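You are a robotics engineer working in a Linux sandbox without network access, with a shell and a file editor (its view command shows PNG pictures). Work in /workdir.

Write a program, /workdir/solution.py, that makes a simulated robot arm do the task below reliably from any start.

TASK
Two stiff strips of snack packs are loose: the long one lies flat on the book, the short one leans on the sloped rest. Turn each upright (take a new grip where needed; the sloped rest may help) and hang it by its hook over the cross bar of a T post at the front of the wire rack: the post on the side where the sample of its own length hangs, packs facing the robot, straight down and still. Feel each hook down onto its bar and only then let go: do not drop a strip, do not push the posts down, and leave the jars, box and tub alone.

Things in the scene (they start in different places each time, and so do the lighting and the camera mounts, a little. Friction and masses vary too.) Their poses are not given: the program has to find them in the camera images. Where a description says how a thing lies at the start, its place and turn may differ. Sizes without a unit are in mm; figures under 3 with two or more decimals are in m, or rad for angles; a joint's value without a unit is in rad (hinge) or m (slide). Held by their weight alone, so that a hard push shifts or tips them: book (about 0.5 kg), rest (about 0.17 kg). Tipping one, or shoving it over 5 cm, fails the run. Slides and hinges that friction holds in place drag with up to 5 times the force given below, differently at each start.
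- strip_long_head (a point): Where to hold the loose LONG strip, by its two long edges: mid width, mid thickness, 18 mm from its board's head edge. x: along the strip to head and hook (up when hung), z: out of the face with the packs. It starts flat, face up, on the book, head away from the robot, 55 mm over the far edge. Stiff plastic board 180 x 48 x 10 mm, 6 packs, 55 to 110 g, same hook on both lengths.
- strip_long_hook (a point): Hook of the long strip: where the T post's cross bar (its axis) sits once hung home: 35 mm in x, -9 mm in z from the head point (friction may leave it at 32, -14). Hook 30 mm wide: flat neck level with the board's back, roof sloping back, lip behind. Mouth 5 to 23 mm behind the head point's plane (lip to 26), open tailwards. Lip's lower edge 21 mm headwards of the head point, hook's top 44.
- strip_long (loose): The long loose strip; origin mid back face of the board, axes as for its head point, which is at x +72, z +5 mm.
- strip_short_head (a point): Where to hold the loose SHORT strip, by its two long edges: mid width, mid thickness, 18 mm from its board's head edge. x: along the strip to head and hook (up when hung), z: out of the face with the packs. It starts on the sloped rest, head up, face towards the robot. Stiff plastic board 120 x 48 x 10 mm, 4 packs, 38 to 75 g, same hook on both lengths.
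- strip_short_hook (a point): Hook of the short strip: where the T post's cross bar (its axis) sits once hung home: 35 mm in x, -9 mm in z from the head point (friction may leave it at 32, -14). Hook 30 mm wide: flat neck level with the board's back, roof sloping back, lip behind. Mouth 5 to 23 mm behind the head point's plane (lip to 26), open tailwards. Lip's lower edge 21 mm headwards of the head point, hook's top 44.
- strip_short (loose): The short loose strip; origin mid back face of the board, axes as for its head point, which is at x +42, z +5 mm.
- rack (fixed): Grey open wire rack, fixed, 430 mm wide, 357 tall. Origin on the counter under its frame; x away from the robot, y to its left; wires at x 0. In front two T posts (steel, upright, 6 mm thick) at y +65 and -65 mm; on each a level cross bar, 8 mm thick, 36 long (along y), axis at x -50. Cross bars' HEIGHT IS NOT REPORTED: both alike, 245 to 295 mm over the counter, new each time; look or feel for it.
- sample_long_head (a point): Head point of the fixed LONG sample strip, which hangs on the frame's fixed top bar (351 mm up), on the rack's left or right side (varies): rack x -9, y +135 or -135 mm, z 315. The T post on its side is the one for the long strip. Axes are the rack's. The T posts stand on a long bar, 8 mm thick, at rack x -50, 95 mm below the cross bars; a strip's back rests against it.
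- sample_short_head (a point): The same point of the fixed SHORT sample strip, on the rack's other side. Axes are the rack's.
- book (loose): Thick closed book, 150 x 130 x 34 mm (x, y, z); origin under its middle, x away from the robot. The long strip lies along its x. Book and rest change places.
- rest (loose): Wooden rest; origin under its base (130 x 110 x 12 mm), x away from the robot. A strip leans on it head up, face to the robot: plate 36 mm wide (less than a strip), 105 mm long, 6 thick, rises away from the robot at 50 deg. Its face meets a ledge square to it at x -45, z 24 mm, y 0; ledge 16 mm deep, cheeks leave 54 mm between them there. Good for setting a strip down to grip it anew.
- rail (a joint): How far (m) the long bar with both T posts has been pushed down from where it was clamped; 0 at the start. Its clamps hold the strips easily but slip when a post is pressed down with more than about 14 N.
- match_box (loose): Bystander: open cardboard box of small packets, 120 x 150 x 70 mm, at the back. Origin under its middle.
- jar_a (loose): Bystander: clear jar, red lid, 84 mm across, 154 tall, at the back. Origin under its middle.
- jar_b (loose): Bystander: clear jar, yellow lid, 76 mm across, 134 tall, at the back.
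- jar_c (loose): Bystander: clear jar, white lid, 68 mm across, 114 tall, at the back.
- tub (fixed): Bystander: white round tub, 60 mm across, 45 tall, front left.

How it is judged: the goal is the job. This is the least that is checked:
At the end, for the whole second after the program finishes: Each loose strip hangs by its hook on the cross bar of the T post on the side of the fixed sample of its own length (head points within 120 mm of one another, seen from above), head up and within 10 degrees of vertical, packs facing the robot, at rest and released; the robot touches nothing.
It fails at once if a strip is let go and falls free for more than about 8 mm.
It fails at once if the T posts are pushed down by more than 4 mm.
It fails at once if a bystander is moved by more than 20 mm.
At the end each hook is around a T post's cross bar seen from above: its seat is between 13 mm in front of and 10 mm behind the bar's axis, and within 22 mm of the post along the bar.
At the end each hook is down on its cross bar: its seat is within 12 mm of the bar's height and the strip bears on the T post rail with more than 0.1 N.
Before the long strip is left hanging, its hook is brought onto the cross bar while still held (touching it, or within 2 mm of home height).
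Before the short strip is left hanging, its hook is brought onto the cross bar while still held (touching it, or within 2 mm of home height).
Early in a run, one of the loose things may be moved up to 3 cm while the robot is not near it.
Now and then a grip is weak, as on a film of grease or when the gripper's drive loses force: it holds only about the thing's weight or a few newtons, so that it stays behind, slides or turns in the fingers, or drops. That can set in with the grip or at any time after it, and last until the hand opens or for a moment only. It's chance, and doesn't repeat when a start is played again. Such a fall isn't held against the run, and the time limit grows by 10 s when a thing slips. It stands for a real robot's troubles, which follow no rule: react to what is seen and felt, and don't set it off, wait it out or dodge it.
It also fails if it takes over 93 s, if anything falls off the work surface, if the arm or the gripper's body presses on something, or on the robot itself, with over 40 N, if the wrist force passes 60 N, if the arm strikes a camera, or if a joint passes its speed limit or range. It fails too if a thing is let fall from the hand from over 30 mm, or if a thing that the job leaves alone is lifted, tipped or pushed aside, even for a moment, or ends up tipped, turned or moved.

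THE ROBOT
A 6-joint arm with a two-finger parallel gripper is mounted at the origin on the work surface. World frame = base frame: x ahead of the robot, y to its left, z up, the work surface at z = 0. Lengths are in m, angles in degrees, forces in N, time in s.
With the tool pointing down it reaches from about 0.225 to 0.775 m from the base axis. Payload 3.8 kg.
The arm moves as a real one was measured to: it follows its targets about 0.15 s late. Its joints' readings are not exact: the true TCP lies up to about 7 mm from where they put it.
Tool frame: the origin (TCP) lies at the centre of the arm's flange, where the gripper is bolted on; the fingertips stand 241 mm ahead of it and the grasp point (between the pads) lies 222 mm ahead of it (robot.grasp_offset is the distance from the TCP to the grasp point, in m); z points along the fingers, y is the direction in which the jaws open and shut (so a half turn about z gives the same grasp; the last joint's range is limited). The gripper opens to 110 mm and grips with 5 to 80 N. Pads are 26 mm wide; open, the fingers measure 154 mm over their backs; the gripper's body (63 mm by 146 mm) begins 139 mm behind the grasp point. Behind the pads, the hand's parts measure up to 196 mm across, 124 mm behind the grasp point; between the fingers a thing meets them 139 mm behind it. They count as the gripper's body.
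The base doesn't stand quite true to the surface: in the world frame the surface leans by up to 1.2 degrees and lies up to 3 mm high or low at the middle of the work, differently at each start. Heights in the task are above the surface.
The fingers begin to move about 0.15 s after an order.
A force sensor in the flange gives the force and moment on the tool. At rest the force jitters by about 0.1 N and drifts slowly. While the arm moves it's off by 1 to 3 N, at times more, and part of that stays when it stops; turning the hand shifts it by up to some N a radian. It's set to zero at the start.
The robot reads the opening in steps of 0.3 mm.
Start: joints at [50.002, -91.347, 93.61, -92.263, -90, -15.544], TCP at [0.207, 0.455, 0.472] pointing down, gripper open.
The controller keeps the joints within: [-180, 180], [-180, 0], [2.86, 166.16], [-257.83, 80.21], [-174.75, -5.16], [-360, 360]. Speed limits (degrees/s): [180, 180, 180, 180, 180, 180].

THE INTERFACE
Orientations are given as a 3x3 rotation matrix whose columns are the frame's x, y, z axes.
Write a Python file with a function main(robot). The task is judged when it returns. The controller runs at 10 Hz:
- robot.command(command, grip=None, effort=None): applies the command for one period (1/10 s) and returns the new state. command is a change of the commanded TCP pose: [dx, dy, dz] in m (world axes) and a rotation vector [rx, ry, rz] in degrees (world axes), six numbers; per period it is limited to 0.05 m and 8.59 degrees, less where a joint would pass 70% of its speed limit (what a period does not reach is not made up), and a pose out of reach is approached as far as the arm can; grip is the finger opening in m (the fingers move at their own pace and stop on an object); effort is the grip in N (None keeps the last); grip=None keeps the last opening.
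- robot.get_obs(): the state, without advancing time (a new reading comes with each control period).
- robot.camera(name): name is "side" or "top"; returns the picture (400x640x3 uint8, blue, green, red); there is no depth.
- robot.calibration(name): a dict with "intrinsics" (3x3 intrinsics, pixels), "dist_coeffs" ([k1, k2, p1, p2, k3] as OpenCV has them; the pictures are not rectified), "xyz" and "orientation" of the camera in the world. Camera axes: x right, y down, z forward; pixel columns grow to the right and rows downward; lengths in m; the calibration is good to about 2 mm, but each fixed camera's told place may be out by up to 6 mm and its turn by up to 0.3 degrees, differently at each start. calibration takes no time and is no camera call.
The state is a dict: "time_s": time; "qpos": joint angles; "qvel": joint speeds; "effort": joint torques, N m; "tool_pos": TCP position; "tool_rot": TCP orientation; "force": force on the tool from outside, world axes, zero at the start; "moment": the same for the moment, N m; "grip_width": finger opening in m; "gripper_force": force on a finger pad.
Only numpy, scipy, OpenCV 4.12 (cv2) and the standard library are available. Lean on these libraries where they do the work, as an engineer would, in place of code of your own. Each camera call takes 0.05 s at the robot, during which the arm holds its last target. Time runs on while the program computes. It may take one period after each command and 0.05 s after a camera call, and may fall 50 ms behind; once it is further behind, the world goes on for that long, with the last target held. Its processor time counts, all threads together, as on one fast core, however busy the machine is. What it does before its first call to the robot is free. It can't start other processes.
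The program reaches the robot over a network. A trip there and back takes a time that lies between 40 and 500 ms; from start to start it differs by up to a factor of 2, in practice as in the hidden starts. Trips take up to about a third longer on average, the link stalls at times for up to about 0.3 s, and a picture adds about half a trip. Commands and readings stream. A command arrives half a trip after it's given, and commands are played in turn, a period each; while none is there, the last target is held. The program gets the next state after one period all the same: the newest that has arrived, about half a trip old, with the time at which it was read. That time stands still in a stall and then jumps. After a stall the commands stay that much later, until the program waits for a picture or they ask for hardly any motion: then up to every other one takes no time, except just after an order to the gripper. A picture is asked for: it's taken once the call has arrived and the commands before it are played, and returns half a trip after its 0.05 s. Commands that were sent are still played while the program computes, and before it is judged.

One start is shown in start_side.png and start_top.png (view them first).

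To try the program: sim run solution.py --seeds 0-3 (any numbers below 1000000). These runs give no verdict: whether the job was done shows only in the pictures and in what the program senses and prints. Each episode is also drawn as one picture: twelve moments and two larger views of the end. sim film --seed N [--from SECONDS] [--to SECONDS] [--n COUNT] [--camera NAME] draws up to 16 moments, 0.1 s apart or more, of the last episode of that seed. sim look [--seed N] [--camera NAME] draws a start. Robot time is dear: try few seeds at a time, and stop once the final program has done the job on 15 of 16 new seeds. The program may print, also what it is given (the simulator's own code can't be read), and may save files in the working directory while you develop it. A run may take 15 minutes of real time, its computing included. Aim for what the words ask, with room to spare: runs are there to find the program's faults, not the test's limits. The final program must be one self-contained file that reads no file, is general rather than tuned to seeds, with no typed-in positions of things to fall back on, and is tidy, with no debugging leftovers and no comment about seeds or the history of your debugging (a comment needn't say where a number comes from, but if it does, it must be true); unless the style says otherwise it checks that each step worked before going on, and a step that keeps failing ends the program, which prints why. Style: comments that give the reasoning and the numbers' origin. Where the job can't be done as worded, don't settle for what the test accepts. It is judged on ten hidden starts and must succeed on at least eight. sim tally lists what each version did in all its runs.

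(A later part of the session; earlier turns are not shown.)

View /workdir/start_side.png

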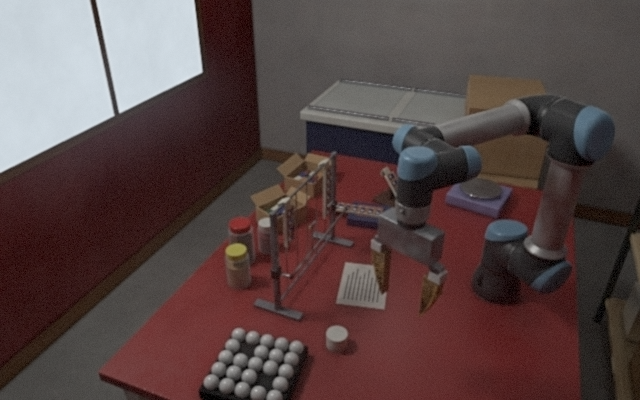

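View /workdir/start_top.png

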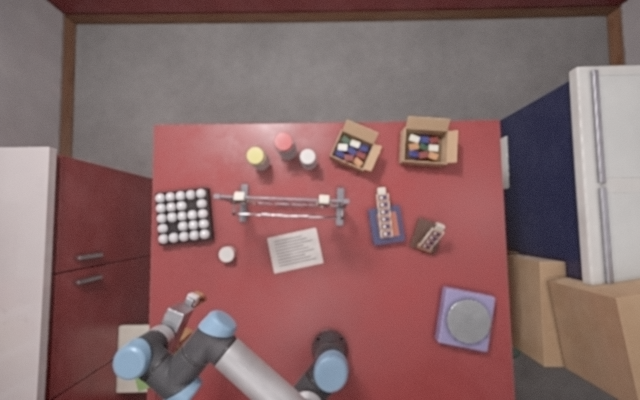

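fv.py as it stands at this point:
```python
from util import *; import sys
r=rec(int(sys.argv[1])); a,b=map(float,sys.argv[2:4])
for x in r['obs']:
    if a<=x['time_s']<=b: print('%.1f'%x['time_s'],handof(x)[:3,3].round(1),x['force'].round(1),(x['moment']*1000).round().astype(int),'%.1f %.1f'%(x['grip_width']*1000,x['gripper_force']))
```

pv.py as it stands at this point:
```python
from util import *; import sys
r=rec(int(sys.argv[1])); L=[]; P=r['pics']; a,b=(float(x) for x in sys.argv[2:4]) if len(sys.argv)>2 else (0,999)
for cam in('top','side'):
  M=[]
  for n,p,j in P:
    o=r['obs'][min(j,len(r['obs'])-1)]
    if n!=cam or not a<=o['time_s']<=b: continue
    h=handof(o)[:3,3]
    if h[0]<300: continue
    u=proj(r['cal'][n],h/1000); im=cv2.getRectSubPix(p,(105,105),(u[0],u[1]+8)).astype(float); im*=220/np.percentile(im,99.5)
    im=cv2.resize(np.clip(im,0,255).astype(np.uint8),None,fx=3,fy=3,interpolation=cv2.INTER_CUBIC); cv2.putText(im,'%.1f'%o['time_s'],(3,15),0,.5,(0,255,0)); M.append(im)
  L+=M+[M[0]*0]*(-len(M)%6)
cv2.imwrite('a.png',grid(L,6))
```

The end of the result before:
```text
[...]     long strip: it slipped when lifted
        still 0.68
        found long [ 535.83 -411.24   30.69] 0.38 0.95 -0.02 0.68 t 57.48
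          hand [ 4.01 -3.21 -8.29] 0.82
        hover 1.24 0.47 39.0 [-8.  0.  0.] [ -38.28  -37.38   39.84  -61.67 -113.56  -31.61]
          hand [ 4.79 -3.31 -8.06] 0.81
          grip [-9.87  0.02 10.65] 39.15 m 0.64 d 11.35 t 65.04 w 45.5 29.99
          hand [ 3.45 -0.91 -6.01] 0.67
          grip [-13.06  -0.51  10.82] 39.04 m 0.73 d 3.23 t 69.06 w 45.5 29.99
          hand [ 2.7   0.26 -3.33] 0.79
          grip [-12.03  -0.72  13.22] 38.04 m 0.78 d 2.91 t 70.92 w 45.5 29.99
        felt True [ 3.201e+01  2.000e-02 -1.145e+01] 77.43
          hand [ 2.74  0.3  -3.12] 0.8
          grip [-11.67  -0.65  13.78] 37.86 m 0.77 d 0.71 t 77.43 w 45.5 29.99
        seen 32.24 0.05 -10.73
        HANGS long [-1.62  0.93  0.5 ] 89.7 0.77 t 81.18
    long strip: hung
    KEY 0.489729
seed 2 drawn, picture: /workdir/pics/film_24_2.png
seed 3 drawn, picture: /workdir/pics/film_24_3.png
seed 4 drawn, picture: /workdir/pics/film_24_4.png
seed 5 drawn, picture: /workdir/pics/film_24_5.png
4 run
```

```bash
cd /workdir; python3 fv.py 3 19.6 25.6; echo; python3 fv.py 4 9.6 11.2; echo; python3 fv.py 4 29.5 33; echo;  python3 fv.py 4 43.2 44.6; echo;  python3 fv.py 4 64.6 67.2; python3 pv.py 5 31 72
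```

View /workdir/a.png

View /workdir/pics/film_24_3.png

```text
19.6 [564.9 227.9 249.9] [-0.4 -2.7  0.2] [ -83 1973   13] 45.8 30.0
19.7 [566.9 227.9 249.9] [-0.2 -2.2  0.6] [ -74 1976    6] 45.8 30.0
19.8 [568.9 228.  249.8] [-0.1 -2.6  0.4] [ -63 1966    2] 45.8 30.0
19.9 [570.9 228.  249.8] [-0.7 -2.1  0.7] [ -62 1980    0] 45.8 30.0
20.0 [572.7 228.1 249.8] [-0.5 -1.6  0.8] [ -62 1981    6] 45.8 30.0
20.1 [574.9 228.1 249.8] [-0.8 -2.9 -0.3] [ -77 1986    7] 45.8 30.0
20.2 [576.7 228.1 249.7] [-1.  -2.6  0.5] [ -80 1987    7] 45.8 30.0
20.3 [578.9 228.1 249.8] [-1.3 -2.1 -0.1] [ -76 1981   -2] 45.8 30.0
20.4 [580.9 228.2 249.7] [-0.8 -2.4 -0.5] [ -66 1984   -1] 45.8 30.0
20.5 [582.7 228.2 249.7] [-0.6 -2.3  0.1] [ -65 1973   16] 45.8 30.0
20.6 [584.  228.3 249.7] [ 0.  -2.4  0. ] [ -77 1955   -5] 45.8 30.0
20.7 [584.4 228.2 249.7] [-0.8 -2.5  0.4] [ -76 1961   -2] 45.8 30.0
20.8 [584.6 228.3 249.7] [-0.5 -2.3  0.6] [ -81 1967    6] 45.8 30.0
20.9 [585.  228.2 249.7] [-0.3 -2.2  0.4] [ -80 1962   12] 45.8 30.0
21.0 [585.3 228.3 249.7] [-0.5 -2.  -0.2] [ -59 1967   18] 45.8 30.0
21.1 [585.7 228.3 249.6] [-0.4 -2.4  0.3] [ -65 1970    5] 45.8 30.0
21.2 [586.1 228.3 249.7] [-2.  -2.4  0.7] [ -91 2243  -25] 45.8 30.0
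21.3 [586.4 228.4 249.5] [-7.1 -3.1  1.8] [-233 3126 -222] 45.8 30.0
21.4 [586.4 228.3 249.5] [-5.6 -3.3  1.4] [-257 2957 -235] 45.8 30.0
21.5 [586.2 228.3 249.5] [-2.1 -2.7  0.4] [-146 2393  -90] 45.8 30.0
21.6 [586.1 228.3 249.6] [-1.6 -2.9  0.1] [-102 2272  -48] 45.8 30.0
21.7 [586.1 228.3 249.6] [-1.2 -2.8  0.6] [ -95 2220  -37] 45.8 30.0
21.8 [586.  228.3 249.6] [-1.3 -2.3  0.6] [ -99 2206  -18] 45.8 30.0
21.9 [586.  228.3 249.7] [-0.6 -2.9  0.4] [ -76 2072   -8] 45.8 30.0
22.0 [585.7 228.3 249.7] [-0.2 -2.2  0.1] [ -80 1968   -3] 45.8 30.0
22.1 [585.1 228.2 249.6] [-0.1 -2.8  0.2] [ -73 1965    1] 45.8 30.0
22.2 [584.6 228.3 249.7] [-0.4 -2.7  0.3] [ -82 1958    1] 45.8 30.0
22.3 [584.2 228.3 249.7] [ 0.1 -2.4  0.6] [ -68 1971    3] 45.8 30.0
22.4 [584.1 228.3 249.7] [-0.1 -2.4  0.7] [ -70 1969   12] 45.8 30.0
22.5 [584.1 228.3 249.7] [ 0.1 -2.4  0.5] [ -76 1960    0] 45.8 30.0
22.6 [584.1 228.3 249.3] [ 0.1 -2.5  0.9] [ -79 1928   -6] 45.8 30.0
22.7 [584.1 228.3 247.8] [ 0.2 -2.3  1.1] [ -78 1957   -6] 45.8 30.0
22.8 [584.1 228.3 245.9] [-0.1 -2.2  0.6] [ -64 1970   10] 45.8 30.0
22.9 [584.  228.3 243.9] [ 0. -2.  1.] [ -64 1958    6] 45.8 30.0
23.0 [584.  228.3 241.9] [ 0.8 -2.6  0.3] [ -74 1957   -2] 45.8 30.0
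23.1 [584.  228.3 239.9] [ 0.2 -2.1  0.2] [ -74 1960   -6] 45.8 30.0
23.2 [584.  228.3 237.9] [ 0.5 -2.1  0.7] [ -74 1957    9] 45.8 30.0
23.3 [584.  228.4 235.9] [ 1.  -2.5  0.9] [ -59 1943    2] 45.8 30.0
23.4 [584.  228.3 233.9] [ 0.2 -2.7  0.2] [ -79 1966    3] 45.8 30.0
23.5 [584.  228.4 231.9] [-0.  -2.4  0.4] [ -73 1978   -2] 45.8 30.0
23.6 [583.9 228.4 230.3] [ 0.3 -2.3  0.2] [ -65 1991  -14] 45.8 30.0
23.7 [583.9 228.4 229.8] [-0.1 -2.   0.4] [ -79 1966    6] 45.8 30.0
23.8 [583.9 228.4 229.6] [-0.1 -1.8  0.7] [ -71 1960    6] 45.8 30.0
23.9 [583.9 228.4 229.3] [-0.2 -1.9  0.9] [ -75 1957   -2] 45.8 30.0
24.0 [583.9 228.4 228.9] [ 0.1 -2.   0.9] [ -75 1966    5] 45.8 30.0
24.1 [583.9 228.4 228.6] [-0.  -2.1  0.5] [ -70 1970    3] 45.8 30.0
24.2 [583.9 228.4 228.1] [-0.5 -2.2  0.6] [ -65 1976   -8] 45.8 30.0
24.3 [584.  228.4 227.9] [-0.2 -2.1  1.4] [ -49 1725   -7] 45.8 30.0
24.4 [584.1 228.4 227.7] [ 0.2 -1.9  2.6] [ -22 1377   -9] 45.8 30.0
24.5 [584.1 228.4 227.6] [ 0.6 -1.9  2.5] [ -25 1441   11] 45.8 30.0
24.6 [584.  228.4 227.8] [ 0.4 -1.9  1.6] [ -36 1736  -16] 45.8 30.0
24.7 [584.  228.4 227.9] [ 0.2 -1.9  1. ] [ -51 1806    5] 45.8 30.0
24.8 [584.  228.4 227.9] [-0.1 -2.1  1.2] [ -62 1830  -12] 45.8 30.0
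25.3 [584.  228.4 227.9] [-0.2 -1.8  0.9] [ -51 1822   -7] 45.8 30.0
25.4 [584.  228.4 227.9] [ 0.  -1.9  0.9] [ -64 1829   -8] 45.8 30.0
25.5 [584.  228.4 227.9] [-0.1 -2.1  1.1] [ -63 1849   -8] 46.8 6.2

9.7 [ 456.9 -313.6  114.1] [0.9 5.4 0.5] [165 174  56] 76.2 0.0
9.8 [ 456.9 -313.6  109.1] [0.4 5.6 0.5] [165 190  54] 76.2 0.0
9.8 [ 456.9 -313.6  104.5] [0.5 5.6 0.2] [173 186  64] 76.2 0.0
9.9 [ 456.8 -313.6  101.3] [ 0.1  5.3 -0.3] [180 213  65] 76.2 0.0
10.0 [ 456.8 -313.5  100.5] [-0.2  5.9 -0.2] [177 205  63] 76.2 0.0
10.1 [ 456.9 -313.6  100.3] [ 0.4  6.1 -0.1] [170 205  70] 76.2 0.0
10.2 [ 456.9 -313.6  100.3] [0.1 6.  0. ] [182 198  74] 75.5 0.0
10.3 [ 456.9 -313.6  100.3] [ 0.3  6.  -0.2] [162 193  66] 61.7 0.0
10.4 [ 456.9 -313.6  100.3] [0.  6.6 0.2] [384 136  75] 53.6 0.2
10.6 [ 456.9 -313.6  100.3] [0.  6.7 0.7] [395 208  73] 48.9 0.3
10.6 [ 456.9 -313.5  100.3] [0.1 6.5 0.3] [390 222  63] 45.8 24.6
10.8 [ 456.9 -313.5  100.3] [-0.1  6.7  0.2] [390 241  73] 45.8 30.0
10.8 [ 456.9 -313.6  100.2] [0.1 6.1 0. ] [308 214  62] 47.5 3.9
10.9 [ 456.9 -313.6  100.3] [-0.   6.4  0.1] [304 212  73] 47.5 3.4
11.1 [ 456.9 -313.5  100.2] [-0.1  6.4 -0. ] [302 199  71] 47.5 3.4
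11.2 [ 456.9 -313.5  100.2] [-0.   6.3 -0.1] [284 205  63] 47.9 1.9

29.6 [526.8 156.2 260.3] [-1.   6.1 -4.9] [ 330 1987  164] 44.8 29.9
29.7 [527.2 156.2 260.3] [-0.9  5.7 -4.7] [ 322 2010  159] 44.8 29.9
29.8 [527.6 156.1 260.3] [-1.   5.8 -4.6] [ 328 2008  163] 44.8 29.9
29.9 [528.  156.1 260.2] [-0.6  6.1 -4.3] [ 330 1999  162] 44.8 29.9
30.0 [528.4 156.1 260.2] [-0.7  5.7 -4.6] [ 316 1990  153] 44.8 29.9
30.1 [528.8 156.  260.2] [-0.8  6.  -4.4] [ 337 1996  164] 44.8 29.9
30.2 [529.1 156.  260.2] [-0.7  6.1 -4.5] [ 331 2002  171] 44.8 29.9
30.3 [529.2 156.  260.2] [-0.2  6.2 -4.4] [ 348 1989  169] 44.8 29.9
30.4 [529.3 156.  260.2] [-0.5  6.5 -4.6] [ 327 1972  176] 44.8 29.9
30.5 [529.3 156.  259.4] [ 0.2  6.8 -4.7] [ 343 1974  182] 44.8 29.9
30.6 [529.2 156.  257.7] [-0.1  6.5 -3.8] [ 350 1971  184] 44.8 29.9
30.7 [529.1 156.  255.7] [-0.1  7.  -4.1] [ 352 1983  182] 44.8 29.9
30.8 [529.1 156.  253.8] [ 0.3  6.3 -3.6] [ 347 1966  169] 44.8 29.9
30.9 [529.  156.  251.7] [-0.2  6.4 -3.7] [ 332 1974  174] 44.8 29.9
31.0 [528.9 156.  249.8] [-0.4  6.3 -4.4] [ 338 1981  166] 44.8 29.9
31.1 [528.8 156.  247.8] [-0.5  6.4 -4.2] [ 333 1976  163] 44.8 29.9
31.2 [528.8 156.  245.8] [-0.1  5.8 -4. ] [ 325 1979  158] 44.8 29.9
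31.3 [528.7 156.  243.8] [-0.   5.9 -4.1] [ 338 1975  166] 44.8 29.9
31.4 [528.6 156.  241.8] [-0.5  5.9 -4. ] [ 335 1993  147] 44.8 29.9
31.5 [528.5 156.  240.6] [-0.4  6.  -3.8] [ 335 1990  157] 44.8 29.9
31.6 [528.5 156.  240.1] [-0.6  5.7 -3.6] [ 334 1972  140] 44.8 29.9
31.7 [528.5 156.  239.7] [-0.3  6.  -3.6] [ 324 1965  152] 44.8 29.9
31.8 [528.5 156.  239.3] [-0.3  5.9 -3.6] [ 331 1917  163] 44.8 29.9
31.9 [528.6 156.  239.1] [ 0.2  5.5 -2.7] [ 309 1576  151] 44.8 29.9
32.0 [528.7 156.  239. ] [ 0.5  5.4 -1.3] [ 292 1261  158] 44.8 29.9
32.1 [528.6 156.  239. ] [ 0.1  5.5 -2.4] [ 299 1534  155] 44.8 29.9
32.2 [528.6 156.  239.1] [-0.1  5.4 -3.4] [ 300 1700  155] 44.8 29.9
32.3 [528.6 156.  239.1] [ 0.   5.6 -3.4] [ 318 1744  141] 44.8 29.9
32.4 [528.6 156.  239.1] [-0.4  5.4 -3.4] [ 308 1766  151] 44.8 29.9
32.8 [528.6 156.  239.2] [-0.3  5.3 -3.4] [ 309 1758  147] 44.8 29.9
32.9 [528.6 156.  239.2] [-0.3  5.6 -3.3] [ 338 1764  179] 45.2 21.3
33.0 [528.6 156.  239.2] [-0.7  5.5 -3.4] [ 318 1818  169] 47.2 4.7

43.3 [ 568.  -133.3   39.8] [2.8 5.2 1.3] [  288 -1744   -78] 76.2 0.0
43.4 [ 568.  -133.2   39.4] [2.7 5.8 1.8] [  303 -1731   -70] 76.2 0.0
43.5 [ 568.  -133.3   39.3] [2.6 5.6 1.9] [  293 -1728   -82] 76.2 0.0
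43.6 [ 568.  -133.3   39.3] [2.8 5.7 2.2] [  294 -1709   -86] 76.2 0.0
43.7 [ 568.  -133.2   39.3] [2.6 5.8 2.1] [  287 -1719   -76] 61.7 0.0
43.8 [ 568.  -133.3   39.3] [2.6 5.9 1.8] [  296 -1731   -82] 53.6 0.0
43.9 [ 568.  -133.2   39.3] [2.9 6.1 1.9] [  385 -1768  -165] 48.9 0.1
44.0 [ 568.  -133.2   39.3] [2.8 5.8 2. ] [  344 -1718  -124] 45.2 28.2
44.1 [ 568.  -133.2   39.3] [2.8 6.  1.6] [  297 -1707   -87] 45.2 22.2
44.2 [ 568.  -133.3   39.3] [2.8 6.1 2.4] [  295 -1702   -86] 47.9 2.2
44.3 [ 568.  -133.2   39.3] [2.6 6.2 1.9] [  311 -1719   -83] 47.9 2.0
44.4 [ 568.  -133.2   39.3] [2.8 5.7 2.1] [  309 -1723   -84] 47.9 1.9
44.5 [ 568.  -133.2   39.3] [2.9 5.8 1.9] [  301 -1721   -92] 47.9 0.7
44.6 [ 568.  -133.3   39.3] [3.  5.8 2. ] [  296 -1730   -88] 49.5 0.0

64.6 [536.9 285.8 263.3] [ 0.2  5.9 -5. ] [ 314 2366  163] 44.8 30.0
64.7 [536.9 285.8 262.5] [-0.4  6.  -4.5] [ 314 2371  165] 44.8 30.0
64.8 [536.8 285.8 260.8] [ 0.4  5.9 -4.7] [ 307 2381  166] 44.8 30.0
64.9 [536.8 285.8 258.8] [ 0.4  5.7 -5.4] [ 300 2397  160] 44.8 30.0
65.0 [536.7 285.8 256.9] [ 0.2  6.2 -5.4] [ 309 2400  159] 44.8 30.0
65.1 [536.6 285.8 254.8] [-0.4  5.9 -5.1] [ 310 2394  166] 44.8 30.0
65.2 [536.6 285.8 253.8] [ 0.4  5.9 -4.8] [ 319 2386  163] 44.8 30.0
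65.3 [536.5 285.8 250.8] [-0.1  6.5 -4.3] [ 319 2370  173] 44.8 30.0
65.4 [536.4 285.8 248.8] [-0.7  7.  -5.1] [ 316 2393  189] 44.8 30.0
65.5 [536.3 285.8 246.8] [ 0.5  6.6 -4.9] [ 314 2381  193] 44.8 30.0
65.6 [536.2 285.9 244.9] [ 0.5  6.2 -5.8] [ 324 2411  174] 44.8 30.0
65.7 [536.2 285.8 243.7] [-0.1  5.9 -5. ] [ 305 2427  158] 44.8 30.0
65.8 [536.2 285.8 243.2] [ 0.1  6.2 -5. ] [ 310 2404  166] 44.8 30.0
65.9 [536.2 285.8 242.8] [-0.1  6.2 -5.5] [ 307 2399  170] 44.8 30.0
66.0 [536.2 285.8 242.5] [ 0.3  6.3 -4.5] [ 295 2142  173] 44.8 30.0
66.1 [536.2 285.8 242.3] [ 0.6  6.2 -3. ] [ 278 1780  194] 44.8 30.0
66.2 [536.3 285.8 242.4] [ 0.6  5.9 -3.8] [ 284 1973  177] 44.8 30.0
66.3 [536.2 285.9 242.4] [ 0.5  6.1 -4.2] [ 290 2152  170] 44.8 30.0
66.4 [536.2 285.8 242.5] [ 0.4  6.3 -4.2] [ 288 2159  162] 44.8 30.0
66.5 [536.2 285.8 242.5] [ 0.3  6.  -4.5] [ 294 2161  171] 44.8 30.0
66.9 [536.2 285.8 242.4] [ 0.5  6.1 -4.3] [ 309 2167  155] 44.8 30.0
67.0 [536.2 285.8 242.5] [ 0.5  6.  -4.3] [ 316 2168  188] 45.2 21.4
67.1 [536.2 285.8 242.5] [ 0.5  6.3 -4.3] [ 285 2177  175] 47.2 4.9
```

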